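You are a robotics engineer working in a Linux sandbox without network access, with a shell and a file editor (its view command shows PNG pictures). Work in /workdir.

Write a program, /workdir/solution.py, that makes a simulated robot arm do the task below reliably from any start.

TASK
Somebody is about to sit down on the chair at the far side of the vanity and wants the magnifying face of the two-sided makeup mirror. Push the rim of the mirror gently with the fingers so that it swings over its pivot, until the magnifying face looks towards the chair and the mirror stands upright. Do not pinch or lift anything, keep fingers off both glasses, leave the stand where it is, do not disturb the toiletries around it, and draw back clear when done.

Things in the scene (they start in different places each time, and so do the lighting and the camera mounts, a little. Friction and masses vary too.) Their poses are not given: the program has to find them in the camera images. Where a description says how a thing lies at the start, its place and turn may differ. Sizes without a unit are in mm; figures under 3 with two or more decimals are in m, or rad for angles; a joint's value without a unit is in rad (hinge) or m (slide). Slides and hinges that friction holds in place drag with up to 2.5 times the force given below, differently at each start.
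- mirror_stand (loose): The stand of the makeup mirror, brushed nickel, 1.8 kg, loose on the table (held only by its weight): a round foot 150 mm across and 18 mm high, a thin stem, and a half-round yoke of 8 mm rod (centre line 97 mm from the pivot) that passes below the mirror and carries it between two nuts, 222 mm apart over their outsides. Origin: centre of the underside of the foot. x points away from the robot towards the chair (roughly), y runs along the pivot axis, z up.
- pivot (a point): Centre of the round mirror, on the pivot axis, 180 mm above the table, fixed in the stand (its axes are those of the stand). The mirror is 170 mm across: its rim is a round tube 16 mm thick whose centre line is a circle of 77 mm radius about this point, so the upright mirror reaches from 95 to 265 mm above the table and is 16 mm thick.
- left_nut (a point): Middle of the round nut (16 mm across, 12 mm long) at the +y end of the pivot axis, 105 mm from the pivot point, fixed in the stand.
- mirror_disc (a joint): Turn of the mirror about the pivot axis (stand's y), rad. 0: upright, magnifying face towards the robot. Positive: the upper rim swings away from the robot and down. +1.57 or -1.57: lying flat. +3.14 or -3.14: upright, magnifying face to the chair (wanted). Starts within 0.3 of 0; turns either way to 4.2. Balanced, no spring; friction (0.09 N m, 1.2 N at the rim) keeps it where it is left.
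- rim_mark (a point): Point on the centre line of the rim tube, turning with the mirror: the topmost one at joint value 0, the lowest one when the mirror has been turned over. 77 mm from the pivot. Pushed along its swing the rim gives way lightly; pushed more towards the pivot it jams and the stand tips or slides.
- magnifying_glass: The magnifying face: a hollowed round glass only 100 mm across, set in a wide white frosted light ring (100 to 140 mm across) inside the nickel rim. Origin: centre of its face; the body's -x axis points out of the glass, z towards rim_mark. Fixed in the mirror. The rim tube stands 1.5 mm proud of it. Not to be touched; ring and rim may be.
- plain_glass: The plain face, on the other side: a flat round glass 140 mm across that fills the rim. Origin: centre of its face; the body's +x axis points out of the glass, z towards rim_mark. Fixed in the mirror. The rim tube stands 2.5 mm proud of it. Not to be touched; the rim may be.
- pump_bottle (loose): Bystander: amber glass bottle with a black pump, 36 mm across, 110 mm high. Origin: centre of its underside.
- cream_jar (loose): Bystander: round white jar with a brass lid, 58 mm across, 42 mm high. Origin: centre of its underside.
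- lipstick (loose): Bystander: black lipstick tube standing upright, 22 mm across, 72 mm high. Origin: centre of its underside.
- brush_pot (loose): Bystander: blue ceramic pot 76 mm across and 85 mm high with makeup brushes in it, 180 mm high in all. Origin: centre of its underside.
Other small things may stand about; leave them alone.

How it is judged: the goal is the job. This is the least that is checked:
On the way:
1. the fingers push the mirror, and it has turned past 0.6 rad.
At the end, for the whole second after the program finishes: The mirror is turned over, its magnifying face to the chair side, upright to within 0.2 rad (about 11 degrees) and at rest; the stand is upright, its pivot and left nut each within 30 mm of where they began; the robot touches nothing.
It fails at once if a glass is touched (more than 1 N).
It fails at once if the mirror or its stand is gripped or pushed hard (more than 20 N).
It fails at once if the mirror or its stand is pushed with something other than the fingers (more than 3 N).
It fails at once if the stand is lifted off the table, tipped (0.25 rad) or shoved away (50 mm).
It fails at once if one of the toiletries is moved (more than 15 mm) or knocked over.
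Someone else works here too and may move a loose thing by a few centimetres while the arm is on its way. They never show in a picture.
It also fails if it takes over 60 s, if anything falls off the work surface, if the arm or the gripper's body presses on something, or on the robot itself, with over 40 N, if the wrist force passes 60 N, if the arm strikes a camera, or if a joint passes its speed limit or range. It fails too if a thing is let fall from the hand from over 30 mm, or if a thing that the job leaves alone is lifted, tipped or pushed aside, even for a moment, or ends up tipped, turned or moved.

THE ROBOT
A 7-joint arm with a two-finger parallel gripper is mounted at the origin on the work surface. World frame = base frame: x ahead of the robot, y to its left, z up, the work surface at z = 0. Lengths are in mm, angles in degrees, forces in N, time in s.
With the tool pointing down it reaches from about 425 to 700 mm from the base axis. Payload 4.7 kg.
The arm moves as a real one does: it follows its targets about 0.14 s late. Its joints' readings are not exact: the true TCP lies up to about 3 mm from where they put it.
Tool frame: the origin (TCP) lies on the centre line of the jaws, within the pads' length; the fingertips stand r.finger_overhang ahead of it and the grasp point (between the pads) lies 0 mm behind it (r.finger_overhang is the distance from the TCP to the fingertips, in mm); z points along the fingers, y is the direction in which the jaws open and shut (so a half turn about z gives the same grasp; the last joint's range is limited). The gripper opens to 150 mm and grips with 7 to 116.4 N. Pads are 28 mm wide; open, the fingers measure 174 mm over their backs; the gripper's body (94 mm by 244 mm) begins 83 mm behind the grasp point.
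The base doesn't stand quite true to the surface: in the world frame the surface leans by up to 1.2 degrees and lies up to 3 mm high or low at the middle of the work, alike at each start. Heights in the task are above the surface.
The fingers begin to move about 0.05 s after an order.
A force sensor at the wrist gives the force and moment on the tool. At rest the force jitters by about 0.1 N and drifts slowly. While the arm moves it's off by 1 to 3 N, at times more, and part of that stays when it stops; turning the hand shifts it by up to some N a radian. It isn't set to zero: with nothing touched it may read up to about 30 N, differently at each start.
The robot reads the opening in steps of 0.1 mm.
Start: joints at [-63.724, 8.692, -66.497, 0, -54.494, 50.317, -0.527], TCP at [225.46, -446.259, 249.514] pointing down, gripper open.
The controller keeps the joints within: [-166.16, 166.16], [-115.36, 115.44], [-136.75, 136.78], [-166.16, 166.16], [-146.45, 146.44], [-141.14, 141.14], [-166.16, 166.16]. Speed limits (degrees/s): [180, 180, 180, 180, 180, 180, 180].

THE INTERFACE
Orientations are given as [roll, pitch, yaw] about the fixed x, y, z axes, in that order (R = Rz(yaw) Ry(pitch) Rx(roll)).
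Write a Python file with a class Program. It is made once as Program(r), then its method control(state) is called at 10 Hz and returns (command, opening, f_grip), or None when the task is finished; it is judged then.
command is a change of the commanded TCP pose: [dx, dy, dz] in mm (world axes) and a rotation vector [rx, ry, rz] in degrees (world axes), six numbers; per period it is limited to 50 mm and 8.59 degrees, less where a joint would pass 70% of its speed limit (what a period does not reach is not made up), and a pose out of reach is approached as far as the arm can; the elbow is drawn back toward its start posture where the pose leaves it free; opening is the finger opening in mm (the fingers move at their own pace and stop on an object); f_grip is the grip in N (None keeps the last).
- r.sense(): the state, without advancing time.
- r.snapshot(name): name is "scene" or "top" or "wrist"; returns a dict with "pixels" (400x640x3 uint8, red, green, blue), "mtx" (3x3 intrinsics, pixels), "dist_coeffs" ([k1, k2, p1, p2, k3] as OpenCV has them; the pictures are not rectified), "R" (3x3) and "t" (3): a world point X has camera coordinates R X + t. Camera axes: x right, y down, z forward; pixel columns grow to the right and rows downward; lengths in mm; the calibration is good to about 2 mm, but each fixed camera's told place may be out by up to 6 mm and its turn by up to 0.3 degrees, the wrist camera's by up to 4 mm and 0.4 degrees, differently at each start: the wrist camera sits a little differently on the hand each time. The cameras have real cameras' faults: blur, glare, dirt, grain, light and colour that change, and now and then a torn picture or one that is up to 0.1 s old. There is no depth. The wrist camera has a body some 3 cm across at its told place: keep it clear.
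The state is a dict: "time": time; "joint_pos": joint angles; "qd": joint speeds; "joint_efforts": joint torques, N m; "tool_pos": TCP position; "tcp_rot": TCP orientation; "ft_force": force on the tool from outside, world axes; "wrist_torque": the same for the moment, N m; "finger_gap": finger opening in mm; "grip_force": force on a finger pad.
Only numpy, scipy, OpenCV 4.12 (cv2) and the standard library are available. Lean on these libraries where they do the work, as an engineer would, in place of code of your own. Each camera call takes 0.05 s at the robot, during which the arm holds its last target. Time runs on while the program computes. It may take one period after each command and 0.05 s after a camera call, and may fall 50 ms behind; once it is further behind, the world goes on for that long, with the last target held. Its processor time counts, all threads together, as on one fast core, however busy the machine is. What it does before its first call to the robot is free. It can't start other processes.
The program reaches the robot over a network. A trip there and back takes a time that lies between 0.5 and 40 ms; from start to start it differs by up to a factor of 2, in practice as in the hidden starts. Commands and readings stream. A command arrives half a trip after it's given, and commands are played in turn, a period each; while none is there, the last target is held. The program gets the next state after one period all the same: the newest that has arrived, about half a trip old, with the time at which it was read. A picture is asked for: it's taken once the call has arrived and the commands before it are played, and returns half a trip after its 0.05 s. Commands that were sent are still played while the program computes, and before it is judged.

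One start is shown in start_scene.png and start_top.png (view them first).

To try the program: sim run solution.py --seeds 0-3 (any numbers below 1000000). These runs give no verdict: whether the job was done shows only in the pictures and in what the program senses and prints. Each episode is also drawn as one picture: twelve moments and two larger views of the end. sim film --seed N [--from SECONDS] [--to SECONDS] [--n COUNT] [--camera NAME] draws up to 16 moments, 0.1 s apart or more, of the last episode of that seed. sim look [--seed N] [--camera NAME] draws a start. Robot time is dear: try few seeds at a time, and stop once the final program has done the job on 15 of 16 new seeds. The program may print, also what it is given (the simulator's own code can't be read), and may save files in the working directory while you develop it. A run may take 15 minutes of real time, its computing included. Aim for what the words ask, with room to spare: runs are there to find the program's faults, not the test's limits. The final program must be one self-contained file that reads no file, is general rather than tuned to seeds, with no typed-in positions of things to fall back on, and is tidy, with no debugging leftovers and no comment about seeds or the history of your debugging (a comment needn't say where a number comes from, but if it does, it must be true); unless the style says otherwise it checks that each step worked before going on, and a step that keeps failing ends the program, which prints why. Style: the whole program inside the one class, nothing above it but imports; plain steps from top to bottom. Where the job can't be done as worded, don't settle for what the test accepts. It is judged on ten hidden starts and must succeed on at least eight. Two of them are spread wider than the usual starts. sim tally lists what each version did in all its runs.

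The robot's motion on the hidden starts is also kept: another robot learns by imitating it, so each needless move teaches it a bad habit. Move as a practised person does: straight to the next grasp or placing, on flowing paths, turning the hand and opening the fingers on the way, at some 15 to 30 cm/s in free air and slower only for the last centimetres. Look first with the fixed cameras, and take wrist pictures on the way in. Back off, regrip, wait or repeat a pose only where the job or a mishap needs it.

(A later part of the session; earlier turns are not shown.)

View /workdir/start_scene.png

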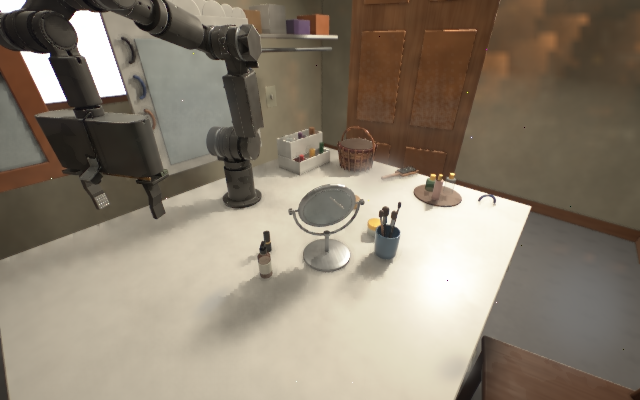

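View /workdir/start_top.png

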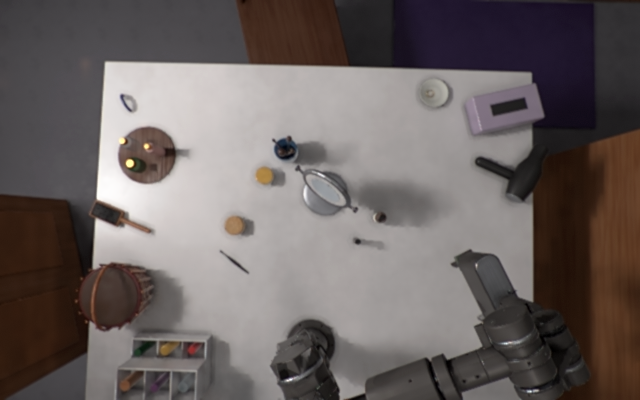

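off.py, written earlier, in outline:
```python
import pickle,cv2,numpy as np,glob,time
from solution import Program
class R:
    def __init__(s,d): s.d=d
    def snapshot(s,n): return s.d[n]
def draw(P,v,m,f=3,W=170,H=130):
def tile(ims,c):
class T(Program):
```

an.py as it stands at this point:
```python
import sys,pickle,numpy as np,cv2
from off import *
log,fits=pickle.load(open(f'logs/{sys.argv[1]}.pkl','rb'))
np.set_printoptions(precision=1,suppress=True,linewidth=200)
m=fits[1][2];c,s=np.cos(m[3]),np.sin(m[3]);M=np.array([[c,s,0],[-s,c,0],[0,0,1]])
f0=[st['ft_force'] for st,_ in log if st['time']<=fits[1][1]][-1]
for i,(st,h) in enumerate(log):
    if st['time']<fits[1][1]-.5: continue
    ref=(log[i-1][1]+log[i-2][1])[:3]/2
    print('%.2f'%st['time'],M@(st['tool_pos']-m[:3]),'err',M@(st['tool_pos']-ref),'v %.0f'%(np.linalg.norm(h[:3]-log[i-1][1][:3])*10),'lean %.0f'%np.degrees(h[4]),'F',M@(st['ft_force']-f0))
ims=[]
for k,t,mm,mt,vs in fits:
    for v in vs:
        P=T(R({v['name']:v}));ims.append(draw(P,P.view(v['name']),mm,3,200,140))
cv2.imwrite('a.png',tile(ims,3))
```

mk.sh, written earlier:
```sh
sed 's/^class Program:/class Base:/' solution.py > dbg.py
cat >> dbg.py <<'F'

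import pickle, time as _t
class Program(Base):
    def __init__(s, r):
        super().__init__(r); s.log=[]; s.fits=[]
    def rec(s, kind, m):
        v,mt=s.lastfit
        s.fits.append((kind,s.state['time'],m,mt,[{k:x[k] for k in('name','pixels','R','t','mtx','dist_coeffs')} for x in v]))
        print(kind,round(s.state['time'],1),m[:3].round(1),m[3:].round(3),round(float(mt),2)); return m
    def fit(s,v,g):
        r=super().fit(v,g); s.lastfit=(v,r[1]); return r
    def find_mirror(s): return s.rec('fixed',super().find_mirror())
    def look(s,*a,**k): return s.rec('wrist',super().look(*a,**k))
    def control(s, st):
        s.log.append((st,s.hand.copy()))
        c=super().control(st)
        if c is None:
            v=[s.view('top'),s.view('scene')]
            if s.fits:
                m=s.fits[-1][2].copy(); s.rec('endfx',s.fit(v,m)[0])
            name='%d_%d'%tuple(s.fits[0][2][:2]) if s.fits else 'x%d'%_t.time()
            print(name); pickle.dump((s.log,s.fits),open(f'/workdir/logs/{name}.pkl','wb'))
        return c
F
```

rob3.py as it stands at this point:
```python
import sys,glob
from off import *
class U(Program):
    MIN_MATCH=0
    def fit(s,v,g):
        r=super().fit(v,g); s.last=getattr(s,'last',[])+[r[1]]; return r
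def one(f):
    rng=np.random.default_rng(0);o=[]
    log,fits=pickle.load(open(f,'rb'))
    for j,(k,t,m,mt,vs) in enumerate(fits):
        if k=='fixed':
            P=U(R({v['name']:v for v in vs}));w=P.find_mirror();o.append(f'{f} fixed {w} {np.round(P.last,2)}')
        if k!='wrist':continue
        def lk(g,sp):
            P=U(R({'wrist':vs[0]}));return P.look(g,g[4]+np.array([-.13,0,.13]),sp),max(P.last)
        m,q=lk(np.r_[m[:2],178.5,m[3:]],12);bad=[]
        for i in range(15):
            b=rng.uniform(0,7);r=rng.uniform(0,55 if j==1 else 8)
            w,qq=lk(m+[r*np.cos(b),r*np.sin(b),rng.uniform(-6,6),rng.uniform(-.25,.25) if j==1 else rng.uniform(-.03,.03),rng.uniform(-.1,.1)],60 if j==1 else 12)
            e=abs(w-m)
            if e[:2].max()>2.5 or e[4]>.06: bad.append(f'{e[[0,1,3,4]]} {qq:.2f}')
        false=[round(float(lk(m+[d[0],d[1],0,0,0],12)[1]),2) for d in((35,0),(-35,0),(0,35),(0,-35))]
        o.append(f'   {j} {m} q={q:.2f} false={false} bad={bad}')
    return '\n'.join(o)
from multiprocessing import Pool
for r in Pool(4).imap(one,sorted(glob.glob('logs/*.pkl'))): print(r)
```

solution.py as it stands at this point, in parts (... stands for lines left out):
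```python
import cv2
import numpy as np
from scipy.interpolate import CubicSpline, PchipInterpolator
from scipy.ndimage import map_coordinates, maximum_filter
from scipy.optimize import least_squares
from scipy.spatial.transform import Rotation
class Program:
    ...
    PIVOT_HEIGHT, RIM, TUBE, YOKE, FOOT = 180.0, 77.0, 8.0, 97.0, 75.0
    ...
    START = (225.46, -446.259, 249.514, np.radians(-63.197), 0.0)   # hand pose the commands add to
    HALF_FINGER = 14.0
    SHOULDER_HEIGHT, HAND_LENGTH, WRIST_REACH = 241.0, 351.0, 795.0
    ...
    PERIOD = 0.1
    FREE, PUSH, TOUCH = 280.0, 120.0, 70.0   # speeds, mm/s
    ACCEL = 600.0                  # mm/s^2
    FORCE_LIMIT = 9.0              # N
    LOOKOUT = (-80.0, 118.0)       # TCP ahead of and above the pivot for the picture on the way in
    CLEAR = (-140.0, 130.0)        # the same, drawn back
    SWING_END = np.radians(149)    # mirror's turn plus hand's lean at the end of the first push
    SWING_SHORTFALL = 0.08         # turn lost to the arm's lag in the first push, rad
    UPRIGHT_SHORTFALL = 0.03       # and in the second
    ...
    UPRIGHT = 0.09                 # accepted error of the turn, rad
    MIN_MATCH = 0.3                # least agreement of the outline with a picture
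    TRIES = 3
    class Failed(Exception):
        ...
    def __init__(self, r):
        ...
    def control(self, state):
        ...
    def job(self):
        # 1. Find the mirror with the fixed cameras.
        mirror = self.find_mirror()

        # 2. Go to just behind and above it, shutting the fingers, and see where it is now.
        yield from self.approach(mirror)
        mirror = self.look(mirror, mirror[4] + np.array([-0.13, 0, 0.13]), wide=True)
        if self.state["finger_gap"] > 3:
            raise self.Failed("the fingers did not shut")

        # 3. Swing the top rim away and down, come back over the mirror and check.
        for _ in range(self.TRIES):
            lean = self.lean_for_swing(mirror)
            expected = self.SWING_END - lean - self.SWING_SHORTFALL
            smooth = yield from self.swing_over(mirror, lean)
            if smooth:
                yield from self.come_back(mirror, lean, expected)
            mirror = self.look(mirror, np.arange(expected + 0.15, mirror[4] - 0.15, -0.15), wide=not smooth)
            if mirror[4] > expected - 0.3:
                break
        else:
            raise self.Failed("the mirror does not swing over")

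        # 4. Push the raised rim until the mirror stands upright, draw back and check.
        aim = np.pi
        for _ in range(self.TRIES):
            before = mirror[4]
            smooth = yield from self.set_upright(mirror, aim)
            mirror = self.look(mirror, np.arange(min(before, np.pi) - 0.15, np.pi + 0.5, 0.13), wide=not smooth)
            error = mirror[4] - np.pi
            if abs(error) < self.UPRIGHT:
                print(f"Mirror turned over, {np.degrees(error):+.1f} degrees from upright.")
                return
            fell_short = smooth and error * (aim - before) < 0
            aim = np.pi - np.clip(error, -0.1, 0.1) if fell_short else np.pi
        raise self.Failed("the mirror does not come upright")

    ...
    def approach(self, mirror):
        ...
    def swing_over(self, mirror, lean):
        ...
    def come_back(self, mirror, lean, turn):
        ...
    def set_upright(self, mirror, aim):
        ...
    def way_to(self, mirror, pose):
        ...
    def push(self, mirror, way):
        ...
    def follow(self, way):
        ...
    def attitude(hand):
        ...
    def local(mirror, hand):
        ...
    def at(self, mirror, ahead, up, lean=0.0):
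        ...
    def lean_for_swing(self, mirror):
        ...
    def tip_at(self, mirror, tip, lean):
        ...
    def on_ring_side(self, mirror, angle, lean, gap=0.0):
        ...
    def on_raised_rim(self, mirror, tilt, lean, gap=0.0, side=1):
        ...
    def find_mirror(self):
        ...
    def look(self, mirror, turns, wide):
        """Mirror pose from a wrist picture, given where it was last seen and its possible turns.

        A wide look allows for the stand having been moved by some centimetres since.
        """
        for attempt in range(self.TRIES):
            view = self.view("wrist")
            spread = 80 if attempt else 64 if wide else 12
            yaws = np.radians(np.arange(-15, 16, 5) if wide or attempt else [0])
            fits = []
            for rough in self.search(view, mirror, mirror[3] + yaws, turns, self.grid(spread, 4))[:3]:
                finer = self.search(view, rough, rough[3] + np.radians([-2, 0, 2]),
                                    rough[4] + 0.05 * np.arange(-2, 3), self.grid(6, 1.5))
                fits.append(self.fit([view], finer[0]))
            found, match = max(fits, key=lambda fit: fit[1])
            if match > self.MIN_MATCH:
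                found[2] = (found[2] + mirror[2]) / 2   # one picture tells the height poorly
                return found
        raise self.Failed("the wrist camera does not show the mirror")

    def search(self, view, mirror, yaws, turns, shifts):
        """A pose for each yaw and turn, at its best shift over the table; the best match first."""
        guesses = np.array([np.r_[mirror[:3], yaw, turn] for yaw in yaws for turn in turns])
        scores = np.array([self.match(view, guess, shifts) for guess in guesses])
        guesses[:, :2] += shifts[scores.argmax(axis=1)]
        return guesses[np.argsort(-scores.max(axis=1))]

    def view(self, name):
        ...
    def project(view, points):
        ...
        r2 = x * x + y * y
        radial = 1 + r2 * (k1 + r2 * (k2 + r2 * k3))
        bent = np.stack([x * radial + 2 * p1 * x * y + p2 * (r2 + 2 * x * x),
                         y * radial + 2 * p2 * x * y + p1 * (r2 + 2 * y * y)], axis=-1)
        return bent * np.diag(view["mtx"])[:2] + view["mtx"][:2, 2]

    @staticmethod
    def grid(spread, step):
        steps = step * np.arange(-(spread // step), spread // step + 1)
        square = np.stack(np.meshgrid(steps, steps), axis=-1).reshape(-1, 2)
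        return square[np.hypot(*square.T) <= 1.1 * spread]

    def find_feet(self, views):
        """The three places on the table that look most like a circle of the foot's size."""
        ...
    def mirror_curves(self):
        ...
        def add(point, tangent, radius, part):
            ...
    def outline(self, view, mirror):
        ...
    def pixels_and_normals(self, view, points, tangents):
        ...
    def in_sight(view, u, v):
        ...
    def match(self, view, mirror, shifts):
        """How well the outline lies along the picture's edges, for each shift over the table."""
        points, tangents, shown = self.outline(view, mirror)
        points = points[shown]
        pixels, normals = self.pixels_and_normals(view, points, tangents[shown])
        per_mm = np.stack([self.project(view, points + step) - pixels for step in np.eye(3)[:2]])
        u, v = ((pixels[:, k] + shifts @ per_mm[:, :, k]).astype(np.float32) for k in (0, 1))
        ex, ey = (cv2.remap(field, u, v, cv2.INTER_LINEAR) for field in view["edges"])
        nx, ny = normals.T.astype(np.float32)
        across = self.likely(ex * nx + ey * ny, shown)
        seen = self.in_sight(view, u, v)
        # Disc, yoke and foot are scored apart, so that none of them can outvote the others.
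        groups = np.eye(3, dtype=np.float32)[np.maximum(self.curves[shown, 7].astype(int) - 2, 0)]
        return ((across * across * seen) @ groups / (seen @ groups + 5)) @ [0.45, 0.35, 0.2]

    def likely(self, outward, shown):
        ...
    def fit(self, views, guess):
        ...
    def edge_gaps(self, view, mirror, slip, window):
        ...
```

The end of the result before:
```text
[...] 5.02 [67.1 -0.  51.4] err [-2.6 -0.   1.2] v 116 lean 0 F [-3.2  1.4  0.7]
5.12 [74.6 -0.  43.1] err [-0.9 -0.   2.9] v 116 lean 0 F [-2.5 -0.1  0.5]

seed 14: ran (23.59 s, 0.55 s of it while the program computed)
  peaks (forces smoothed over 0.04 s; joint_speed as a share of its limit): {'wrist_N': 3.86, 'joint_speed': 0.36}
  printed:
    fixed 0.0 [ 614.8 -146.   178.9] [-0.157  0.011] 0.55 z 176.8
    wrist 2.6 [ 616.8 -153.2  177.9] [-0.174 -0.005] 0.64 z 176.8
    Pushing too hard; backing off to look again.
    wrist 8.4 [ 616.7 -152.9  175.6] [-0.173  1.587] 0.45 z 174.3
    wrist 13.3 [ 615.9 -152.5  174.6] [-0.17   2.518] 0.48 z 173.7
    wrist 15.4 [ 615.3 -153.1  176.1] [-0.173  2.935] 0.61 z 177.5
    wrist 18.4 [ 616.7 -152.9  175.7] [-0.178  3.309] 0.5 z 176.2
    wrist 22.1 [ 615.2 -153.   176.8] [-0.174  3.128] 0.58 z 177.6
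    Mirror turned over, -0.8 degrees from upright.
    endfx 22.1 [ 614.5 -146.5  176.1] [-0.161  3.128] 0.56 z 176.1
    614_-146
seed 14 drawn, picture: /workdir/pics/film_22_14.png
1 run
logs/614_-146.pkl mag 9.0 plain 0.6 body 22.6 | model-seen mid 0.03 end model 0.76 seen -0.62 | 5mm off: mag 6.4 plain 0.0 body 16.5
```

```bash
cd /workdir; mv logs/* old/; sim run dbg.py --seeds 100-107 | grep -v drawn; python3 clr.py logs/*.pkl
```

```text
seed 100: ran (12.24 s, 0.34 s of it while the program computed)
  peaks (forces smoothed over 0.04 s; joint_speed as a share of its limit): {'wrist_N': 4.13, 'joint_speed': 0.23}
  printed:
    fixed 0.0 [680.9  79.5 180.1] [-0.121  0.296] 0.49 z 180.4
    wrist 3.4 [680.1  86.1 177.7] [-0.123  0.307] 0.54 z 175.0
    wrist 8.1 [679.8  86.4 174.9] [-0.124  2.375] 0.49 z 172.2
    wrist 10.8 [678.   85.9 175.9] [-0.115  3.117] 0.57 z 179.3
    Mirror turned over, -1.4 degrees from upright.
    endfx 10.8 [685.8  86.9 178.7] [-0.126  3.117] 0.45 z 178.7
    680_79
seed 101: ran (12.04 s, 0.33 s of it while the program computed)
  peaks (forces smoothed over 0.04 s; joint_speed as a share of its limit): {'wrist_N': 4.27, 'joint_speed': 0.23}
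  printed:
    fixed 0.0 [681.9  48.2 178.2] [0.357 0.06 ] 0.49 z 174.5
    wrist 3.2 [684.3  46.5 177.4] [0.327 0.018] 0.58 z 180.2
    wrist 7.9 [683.2  46.7 175.1] [0.334 2.366] 0.45 z 179.1
    wrist 10.6 [682.2  45.8 175.2] [0.33  3.117] 0.55 z 174.9
    Mirror turned over, -1.4 degrees from upright.
    endfx 10.6 [690.7  43.6 179.7] [0.329 3.098] 0.54 z 179.7
    681_48
seed 102: ran (12.03 s, 0.34 s of it while the program computed)
  peaks (forces smoothed over 0.04 s; joint_speed as a share of its limit): {'wrist_N': 3.22, 'joint_speed': 0.21}
  printed:
    fixed 0.0 [596.5  43.1 179.3] [-0.396  0.231] 0.51 z 179.4
    wrist 3.2 [604.2  38.8 176.1] [-0.438  0.263] 0.52 z 172.5
    wrist 8.1 [604.1  39.2 173.3] [-0.437  2.504] 0.46 z 175.4
    wrist 10.6 [603.1  39.3 175.8] [-0.436  3.162] 0.54 z 178.3
    Mirror turned over, +1.2 degrees from upright.
    endfx 10.6 [597.1  45.4 173.9] [-0.467  3.075] 0.54 z 173.9
    596_43
seed 103: ran (11.36 s, 0.34 s of it while the program computed)
  peaks (forces smoothed over 0.04 s; joint_speed as a share of its limit): {'wrist_N': 3.43, 'joint_speed': 0.22}
  printed:
    fixed 0.0 [478.5 -85.9 178.1] [-0.061 -0.134] 0.53 z 177.8
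    wrist 2.5 [477.  -93.2 178.7] [-0.045 -0.145] 0.57 z 179.4
    wrist 7.4 [477.3 -92.5 177.2] [-0.045  2.551] 0.56 z 177.5
    wrist 9.9 [476.4 -93.5 177.7] [-0.047  3.125] 0.52 z 178.0
    Mirror turned over, -1.0 degrees from upright.
    endfx 9.9 [471.7 -89.9 170.5] [-0.035  3.119] 0.53 z 170.5
    478_-85
seed 104: ran (11.98 s, 0.34 s of it while the program computed)
  peaks (forces smoothed over 0.04 s; joint_speed as a share of its limit): {'wrist_N': 3.17, 'joint_speed': 0.21}
  printed:
    fixed 0.0 [584.4  94.  179.1] [0.065 0.059] 0.48 z 179.3
    wrist 3.2 [588.9  89.4 179.3] [0.044 0.053] 0.62 z 179.6
    wrist 8.1 [588.4  90.  177.3] [0.046 2.514] 0.47 z 175.2
    wrist 10.5 [587.4  89.7 178.6] [0.046 3.124] 0.58 z 180.7
    Mirror turned over, -1.0 degrees from upright.
    endfx 10.5 [594.7  85.6 180.5] [0.044 3.063] 0.47 z 180.5
    584_94
seed 105: ran (11.81 s, 0.34 s of it while the program computed)
  peaks (forces smoothed over 0.04 s; joint_speed as a share of its limit): {'wrist_N': 3.25, 'joint_speed': 0.22}
  printed:
    fixed 0.0 [538.   47.2 180.1] [0.085 0.06 ] 0.48 z 180.0
    wrist 3.0 [545.2  36.  178.8] [0.079 0.16 ] 0.59 z 179.1
    wrist 7.9 [544.8  36.  177.1] [0.081 2.504] 0.46 z 175.1
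    wrist 10.3 [544.3  35.8 178.1] [0.079 3.155] 0.6 z 179.1
    Mirror turned over, +0.8 degrees from upright.
    endfx 10.3 [539.9  40.8 178.3] [0.078 3.092] 0.55 z 178.3
    538_47
seed 106: ran (11.07 s, 0.29 s of it while the program computed)
  peaks (forces smoothed over 0.04 s; joint_speed as a share of its limit): {'wrist_N': 3.44, 'joint_speed': 0.19}
  printed:
    fixed 0.0 [ 499.9 -221.3  180. ] [-0.11  -0.236] 0.57 z 179.9
    wrist 2.2 [ 501.  -221.7  179.6] [-0.118 -0.245] 0.6 z 179.9
    wrist 7.1 [ 500.3 -221.7  178.1] [-0.114  2.497] 0.51 z 180.4
    wrist 9.6 [ 499.8 -221.3  179.4] [-0.117  3.142] 0.55 z 180.7
    Mirror turned over, -0.0 degrees from upright.
    endfx 9.6 [ 497.4 -220.2  179.1] [-0.105  3.143] 0.59 z 179.1
    499_-221
seed 107: ran (12.09 s, 0.33 s of it while the program computed)
  peaks (forces smoothed over 0.04 s; joint_speed as a share of its limit): {'wrist_N': 4.44, 'joint_speed': 0.22}
  printed:
    fixed 0.0 [634.7  90.3 179.5] [0.621 0.048] 0.42 z 178.4
    wrist 3.2 [635.7  97.2 177.6] [ 0.648 -0.115] 0.61 z 179.9
    wrist 8.1 [635.2  96.6 174.9] [0.65  2.486] 0.43 z 171.1
    wrist 10.6 [631.   94.4 174.9] [0.684 3.198] 0.48 z 175.4
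    Mirror turned over, +3.2 degrees from upright.
    endfx 10.6 [640.   84.4 180.8] [0.646 3.211] 0.44 z 180.8
    634_90
8 run
logs/478_-85.pkl mag 8.3 plain 2.4 body 24.2 | model-seen mid 0.01 end model 0.02 seen -0.02 | 5mm off: mag 5.8 plain 1.8 body 17.9
logs/499_-221.pkl mag 9.1 plain 2.4 body 23.6 | model-seen mid 0.07 end model 0.01 seen -0.00 | 5mm off: mag 6.7 plain 1.9 body 17.2
logs/538_47.pkl mag 9.1 plain 2.4 body 23.6 | model-seen mid 0.06 end model 0.01 seen 0.01 | 5mm off: mag 6.7 plain 1.8 body 17.3
logs/584_94.pkl mag 9.0 plain 2.4 body 24.2 | model-seen mid 0.04 end model 0.01 seen -0.02 | 5mm off: mag 6.5 plain 1.8 body 18.1
logs/596_43.pkl mag 9.3 plain 2.4 body 23.8 | model-seen mid 0.06 end model 0.02 seen 0.02 | 5mm off: mag 6.7 plain 1.8 body 17.6
logs/634_90.pkl mag 9.3 plain 2.5 body 27.5 | model-seen mid 0.04 end model 0.01 seen 0.06 | 5mm off: mag 6.6 plain 1.8 body 21.6
logs/680_79.pkl mag 9.0 plain 2.6 body 25.4 | model-seen mid 0.04 end model -0.00 seen -0.02 | 5mm off: mag 6.1 plain 1.8 body 19.9
logs/681_48.pkl mag 9.4 plain 2.6 body 25.4 | model-seen mid 0.05 end model -0.02 seen -0.02 | 5mm off: mag 6.7 plain 2.0 body 19.8
```

```bash
cd /workdir; cat > ba.py <<'E'
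import glob,sys
from off import *
a=[];b=[]
for f in sorted(glob.glob('logs/*.pkl')):
    log,fits=pickle.load(open(f,'rb'));v0=fits[0][4][1];v1=fits[-1][4][0]
    c=Program.project(v0,fits[0][2][:3]-[0,0,90]).astype(int);x0=c[0]-110;y0=c[1]-80
    g=[cv2.cvtColor(v['pixels'][y0:y0+170,x0:x0+220],cv2.COLOR_RGB2GRAY).astype('f4') for v in(v0,v1)];g=[np.clip(x/x.mean()*150,0,255).astype('u1') for x in g]
    a.append(cv2.resize(np.dstack([g[0],g[0],g[1]]),None,fx=2.2,fy=2.2))
    for k,t,m,mt,vs in fits[1:4]:
        P=T(R({'wrist':vs[0]}));b.append(draw(P,P.view('wrist'),m,2,190,100))
cv2.imwrite('a.png',tile(a,4));cv2.imwrite('b.png',tile(b,6))
E
python3 ba.py
```

View /workdir/a.png

View /workdir/b.png

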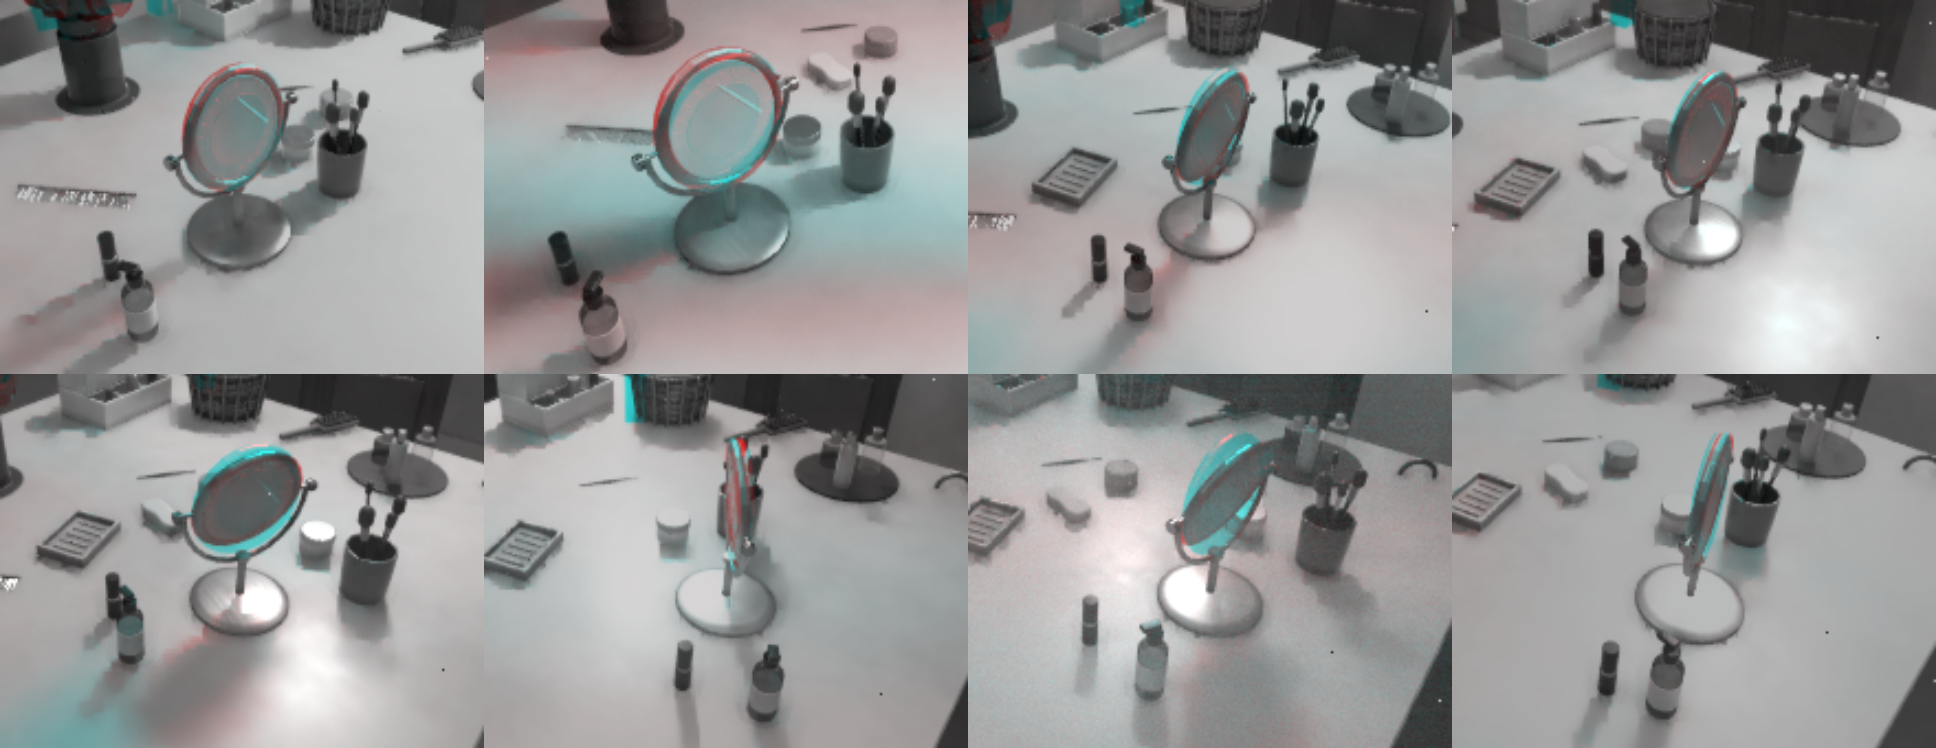

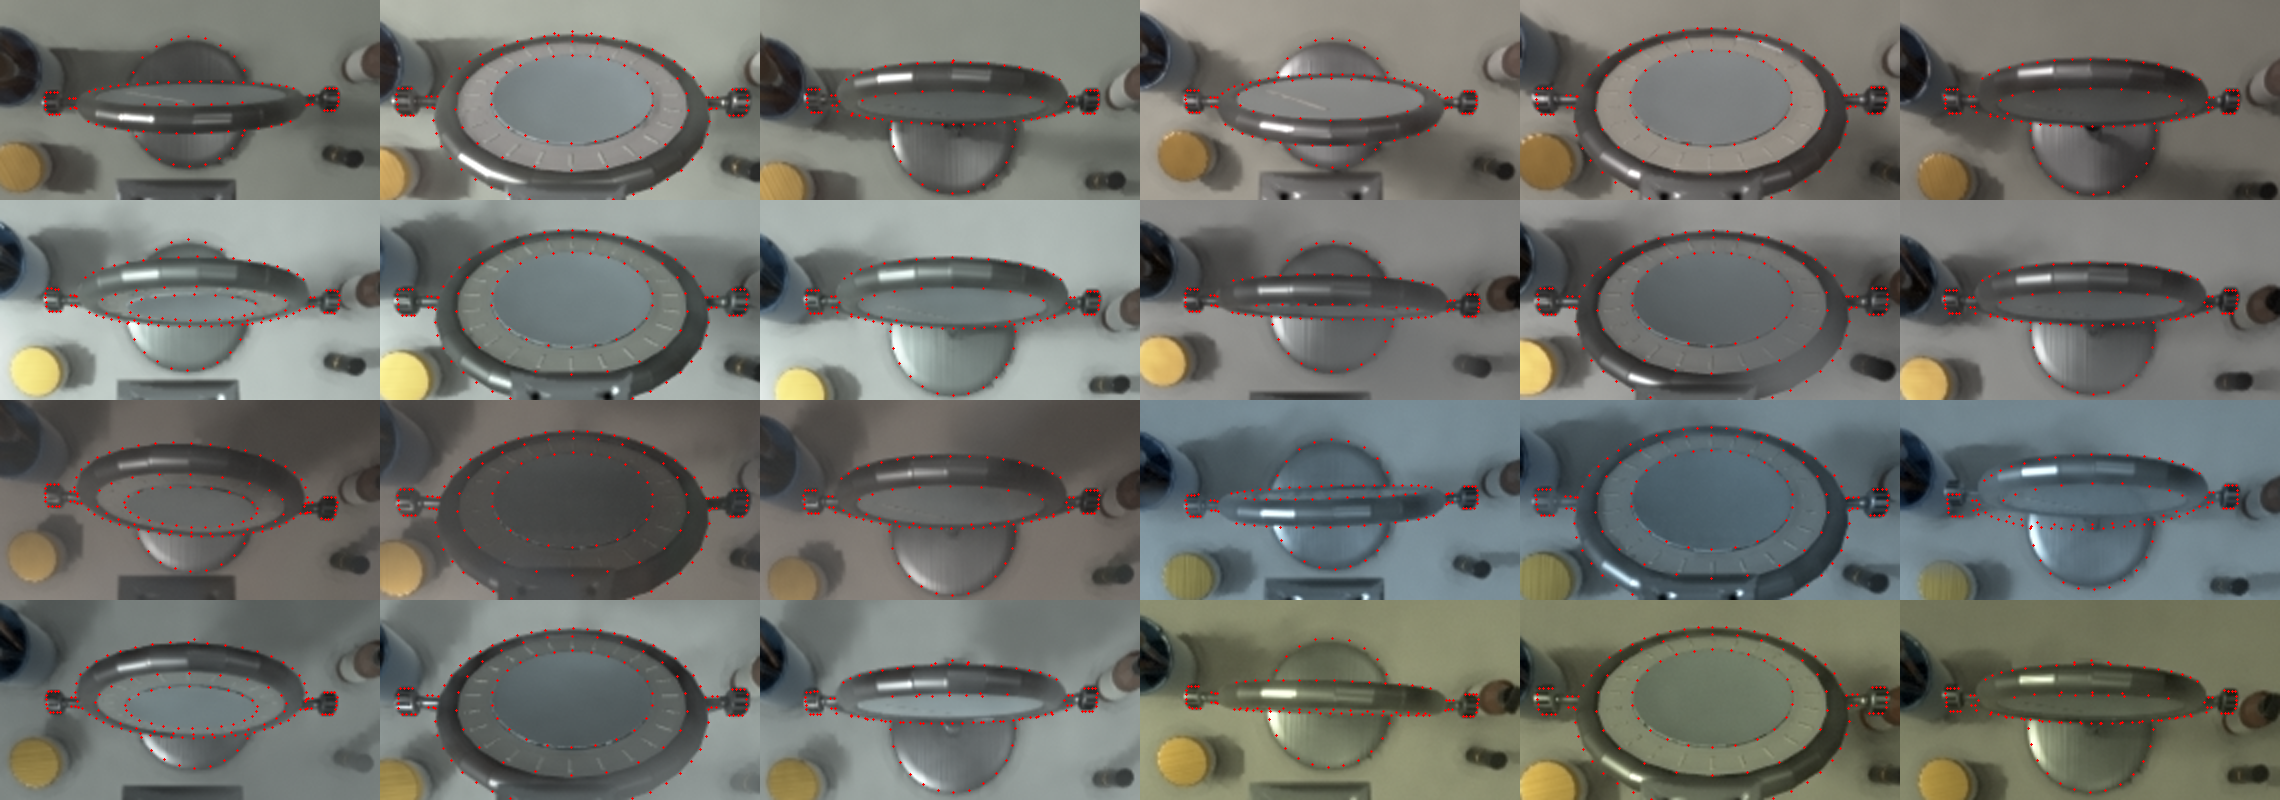

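```bash
cd /workdir; python3 - <<'E'
s=open('solution.py').read()
def rep(a,b):
    global s
    assert s.count(a)==1,a
    s=s.replace(a,b)
rep('''    def grid(spread, step):
''','''    def grid(spread, step, heights=(0,)):
        """Shifts within a circle over the table, at each of the heights."""
''')
rep('''        square = np.stack(np.meshgrid(steps, steps), axis=-1).reshape(-1, 2)
        return square[np.hypot(*square.T) <= 1.1 * spread]''','''        box = np.stack(np.meshgrid(steps, steps, heights), axis=-1).reshape(-1, 3)
        return box[np.hypot(box[:, 0], box[:, 1]) <= 1.1 * spread]''')
rep("for step in np.eye(3)[:2]]","for step in np.eye(3)]")
rep("guesses[:, :2] += shifts","guesses[:, :3] += shifts")
rep("self.grid(6, 1.5))","self.grid(6, 1.5, (-3.5, 0, 3.5)))")
rep("at its best shift over the table;","at its best shift;")
rep("for each shift over the table.","for each shift of the mirror.")
rep('''                found[2] = (found[2] + mirror[2]) / 2   # one picture tells the height poorly
''','''                # One picture tells the height poorly, so it counts for half at the most.
                found[2] = (found[2] + mirror[2]) / 2 if wide else mirror[2]
''')
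rep("yaws = np.radians(np.arange(-15, 16, 5) if wide or attempt else [0])","yaws = np.radians(np.arange(-20, 21, 5) if attempt else np.arange(-10, 11, 5) if wide else [0])")
rep("mirror[4] + np.array([-0.13, 0, 0.13])","mirror[4] + 0.12 * np.arange(-2, 3)")
open('solution.py','w').write(s)
s=open('rob3.py').read().replace("np.array([-.13,0,.13]),sp)",".12*np.arange(-2,3),sp>20)").replace("uniform(-.25,.25)","uniform(-.2,.2)").replace("uniform(-.1,.1)]","uniform(-.2,.2)]").replace("uniform(-6,6)","uniform(-5,5)").replace("false={false} ","");open('rob3.py','w').write(s)
E
OMP_NUM_THREADS=1 python3 rob3.py | cut -c1-230
mv logs/* old/; sh mk.sh; cp dbg.py inj.py; cat >> inj.py <<'E'
    def find_mirror(s):
        m=s.rec('fixed',Base.find_mirror(s)); return m+([42,15,0,.08,0] if m[0]<560 else [-30,-35,0,-.08,0])
E
sim run inj.py --seeds 106,107; python3 clr.py logs/*.pkl; python3 an.py $(basename logs/499* .pkl) | head -24
```

```text
logs/478_-85.pkl fixed [478.49  -85.907 178.054  -0.061  -0.134] [0.53 0.43 0.49 0.46]
   1 [476.948 -93.212 178.5    -0.045  -0.144] q=0.58 bad=[]
   2 [477.321 -92.468 178.5    -0.045   2.552] q=0.56 bad=[]
   3 [476.145 -93.567 178.5    -0.046   3.129] q=0.52 bad=['[6.534 1.619 0.064 0.066] 0.49', '[3.04  0.153 0.039 0.029] 0.48']
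logs/499_-221.pkl fixed [ 499.915 -221.271  179.959   -0.11    -0.236] [0.51 0.55 0.51 0.57]
   1 [ 500.99  -221.752  178.5     -0.118   -0.245] q=0.60 bad=[]
   2 [ 500.282 -221.691  178.5     -0.115    2.497] q=0.51 bad=[]
   3 [ 499.794 -221.248  178.5     -0.117    3.142] q=0.55 bad=[]
logs/538_47.pkl fixed [538.006  47.193 180.106   0.085   0.06 ] [0.43 0.46 0.48 0.48]
   1 [545.196  35.951 178.5     0.079   0.16 ] q=0.60 bad=[]
   2 [544.797  36.    178.5     0.08    2.504] q=0.46 bad=[]
   3 [544.462  35.752 178.5     0.078   3.154] q=0.60 bad=[]
logs/584_94.pkl fixed [584.371  94.012 179.135   0.065   0.059] [0.37 0.45 0.48 0.47]
   1 [588.948  89.365 178.5     0.044   0.053] q=0.62 bad=[]
   2 [588.395  90.008 178.5     0.046   2.514] q=0.47 bad=[]
   3 [587.265  90.006 178.5     0.046   3.123] q=0.58 bad=[]
logs/596_43.pkl fixed [596.518  43.127 179.291  -0.396   0.231] [0.43 0.46 0.51 0.47]
   1 [604.255  38.858 178.5    -0.438   0.264] q=0.52 bad=[]
   2 [604.046  39.161 178.5    -0.437   2.503] q=0.46 bad=[]
   3 [602.543  38.666 178.5    -0.436   3.161] q=0.54 bad=[]
logs/634_90.pkl fixed [634.722  90.339 179.475   0.621   0.048] [0.42 0.41 0.41 0.42]
   1 [635.727  97.14  178.5     0.648  -0.115] q=0.61 bad=[]
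   2 [635.285  96.573 178.5     0.65    2.463] q=0.42 bad=[]
   3 [634.817  96.356 178.5     0.645   3.143] q=0.49 bad=['[3.908 2.205 0.041 0.059] 0.48', '[4.782 3.151 0.055 0.066] 0.47', '[0.746 3.363 0.001 0.009] 0.47', '[3.712 2.213 0.04  0.056] 0.48', '[3.936 2.01  0.039 0.058] 0.49']
logs/680_79.pkl fixed [680.876  79.516 180.144  -0.121   0.296] [0.37 0.35 0.38 0.49]
   1 [680.131  86.138 178.5    -0.123   0.308] q=0.54 bad=[]
   2 [679.725  86.385 178.5    -0.123   2.373] q=0.49 bad=[]
   3 [677.732  86.482 178.5    -0.113   3.115] q=0.58 bad=[]
logs/681_48.pkl fixed [681.874  48.151 178.179   0.357   0.06 ] [0.45 0.4  0.43 0.49]
   1 [684.28   46.431 178.5     0.327   0.019] q=0.58 bad=[]
   2 [683.269  46.728 178.5     0.335   2.368] q=0.46 bad=[]
   3 [682.234  45.848 178.5     0.33    3.117] q=0.55 bad=['[4.198 0.301 0.039 0.014] 0.53', '[4.045 0.338 0.038 0.014] 0.53']
seed 106: ran (11.4 s, 0.33 s of it while the program computed)
  peaks (forces smoothed over 0.04 s; joint_speed as a share of its limit): {'wrist_N': 3.5, 'joint_speed': 0.19}
  printed:
    fixed 0.0 [ 499.9 -221.3  180. ] [-0.11  -0.236] 0.57 z 179.9
    wrist 2.3 [ 501.1 -221.4  179.2] [-0.118 -0.245] 0.63 z 177.9
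    wrist 7.5 [ 500.3 -221.7  179.2] [-0.115  2.502] 0.51 z 180.7
    wrist 9.9 [ 499.9 -221.4  179.2] [-0.118  3.14 ] 0.57 z 180.7
    Mirror turned over, -0.1 degrees from upright.
    endfx 9.9 [ 497.4 -220.1  178.9] [-0.106  3.14 ] 0.58 z 178.9
    499_-221
seed 107: ran (12.32 s, 0.37 s of it while the program computed)
  peaks (forces smoothed over 0.04 s; joint_speed as a share of its limit): {'wrist_N': 4.51, 'joint_speed': 0.22}
  printed:
    fixed 0.0 [634.7  90.3 179.5] [0.621 0.048] 0.42 z 178.4
    wrist 3.1 [633.9  95.5 176.9] [ 0.662 -0.08 ] 0.5 z 173.7
    wrist 8.3 [634.7  96.4 176.9] [0.654 2.489] 0.43 z 171.1
    wrist 10.9 [634.5  96.3 176.9] [0.647 3.131] 0.52 z 176.6
    Mirror turned over, -0.6 degrees from upright.
    endfx 10.9 [642.7  84.4 180.8] [0.664 3.164] 0.46 z 180.8
    634_90
seed 106 drawn, picture: /workdir/pics/film_32_106.png
seed 107 drawn, picture: /workdir/pics/film_32_107.png
2 run
logs/499_-221.pkl mag 9.2 plain 2.5 body 23.6 | model-seen mid 0.06 end model 0.01 seen -0.00 | 5mm off: mag 6.7 plain 2.0 body 17.3
logs/634_90.pkl mag 9.1 plain 2.3 body 27.5 | model-seen mid 0.03 end model 0.02 seen -0.01 | 5mm off: mag 6.5 plain 1.9 body 21.5
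1.82 [-101.4  -63.6  117.6] err [-2.2 -0.5  1.9] v 247 lean 0 F [ 1.2  1.6 -0.4]
1.92 [-86.5 -44.1 118.9] err [-2.4 -0.6  2. ] v 224 lean 0 F [-1.2  1.8 -0.7]
2.02 [-72.3 -25.4 119.7] err [-2.6 -0.6  2. ] v 174 lean 0 F [ 1.6  2.1 -0.5]
2.12 [-59.8  -7.9 120.2] err [-2.1  1.1  2. ] v 116 lean 0 F [ 0.9  1.4 -0.4]
2.22 [-49.5   8.1 120.5] err [-0.6  5.7  1.9] v 58 lean 0 F [2.9 7.4 1.3]
2.32 [-44.5  11.9 120.1] err [-1.   2.5  1.3] v 15 lean 0 F [0. 0. 0.]
2.55 [-41.2  13.7 119.1] err [0.1 1.4 0.3] v 15 lean 0 F [ 0.5  0.4 -0.2]
2.65 [-41.2  13.4 119.1] err [0.  1.2 0.2] v 58 lean 0 F [0.1 0.2 0. ]
2.75 [-42.2  10.3 119.1] err [ 0.9  1.2 -0.2] v 82 lean 0 F [0.4 0.6 0. ]
2.85 [-44.6   4.  119.3] err [2.5 0.5 0.5] v 89 lean 0 F [-0.  -0.2 -0.4]
2.95 [-48.9  -2.4 116.4] err [ 3.2 -0.9  1.5] v 113 lean 0 F [ 2.6 -0.1  1.6]
3.05 [-55.7  -7.4 107.8] err [ 1.  -4.1  1.3] v 117 lean 0 F [ 1.  -0.4  0.9]
3.15 [-59.7 -10.   97.6] err [-0.1 -7.3  2.1] v 94 lean 0 F [-0.4 -1.5 -0.3]
3.25 [-59.7  -6.7  87.4] err [-0.6 -5.5  2.1] v 82 lean 0 F [ 0.2  1.7 -1. ]
3.35 [-57.9  -5.1  82. ] err [-3.2 -5.   3.7] v 82 lean 0 F [-2.2  0.2  0.1]
3.45 [-51.1  -2.8  76. ] err [-3.8 -2.9  0.5] v 79 lean 0 F [ 0.2  0.9 -1.9]
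3.55 [-42.7  -1.7  74.2] err [-3.2 -1.6 -2.1] v 96 lean 0 F [ 0.3  0.4 -1. ]
3.65 [-34.4  -1.1  78.3] err [-2.7 -1.  -1.6] v 112 lean 0 F [-0.4 -0.5 -1.6]
3.75 [-24.8  -0.7  82.7] err [-2.4 -0.7 -2. ] v 117 lean 0 F [-2.2  2.1 -0.9]
3.85 [-14.   -0.7  86.1] err [-2.4 -0.7 -2. ] v 117 lean 0 F [-0.6 -0.  -1. ]
3.95 [-2.5 -0.7 87.5] err [-2.5 -0.7 -1.8] v 117 lean 0 F [-1.1 -0.5  0.5]
4.05 [ 9.3 -0.7 87.1] err [-2.3 -0.7 -1.4] v 117 lean 0 F [-1.7  0.1  0.2]
4.15 [21.1 -0.8 85. ] err [-1.9 -0.8 -1. ] v 117 lean 0 F [-1.1 -0.7  0.2]
4.25 [32.  -0.8 81. ] err [-1.9 -0.8 -0.8] v 117 lean 0 F [ 0.  -0.1  0.9]
```

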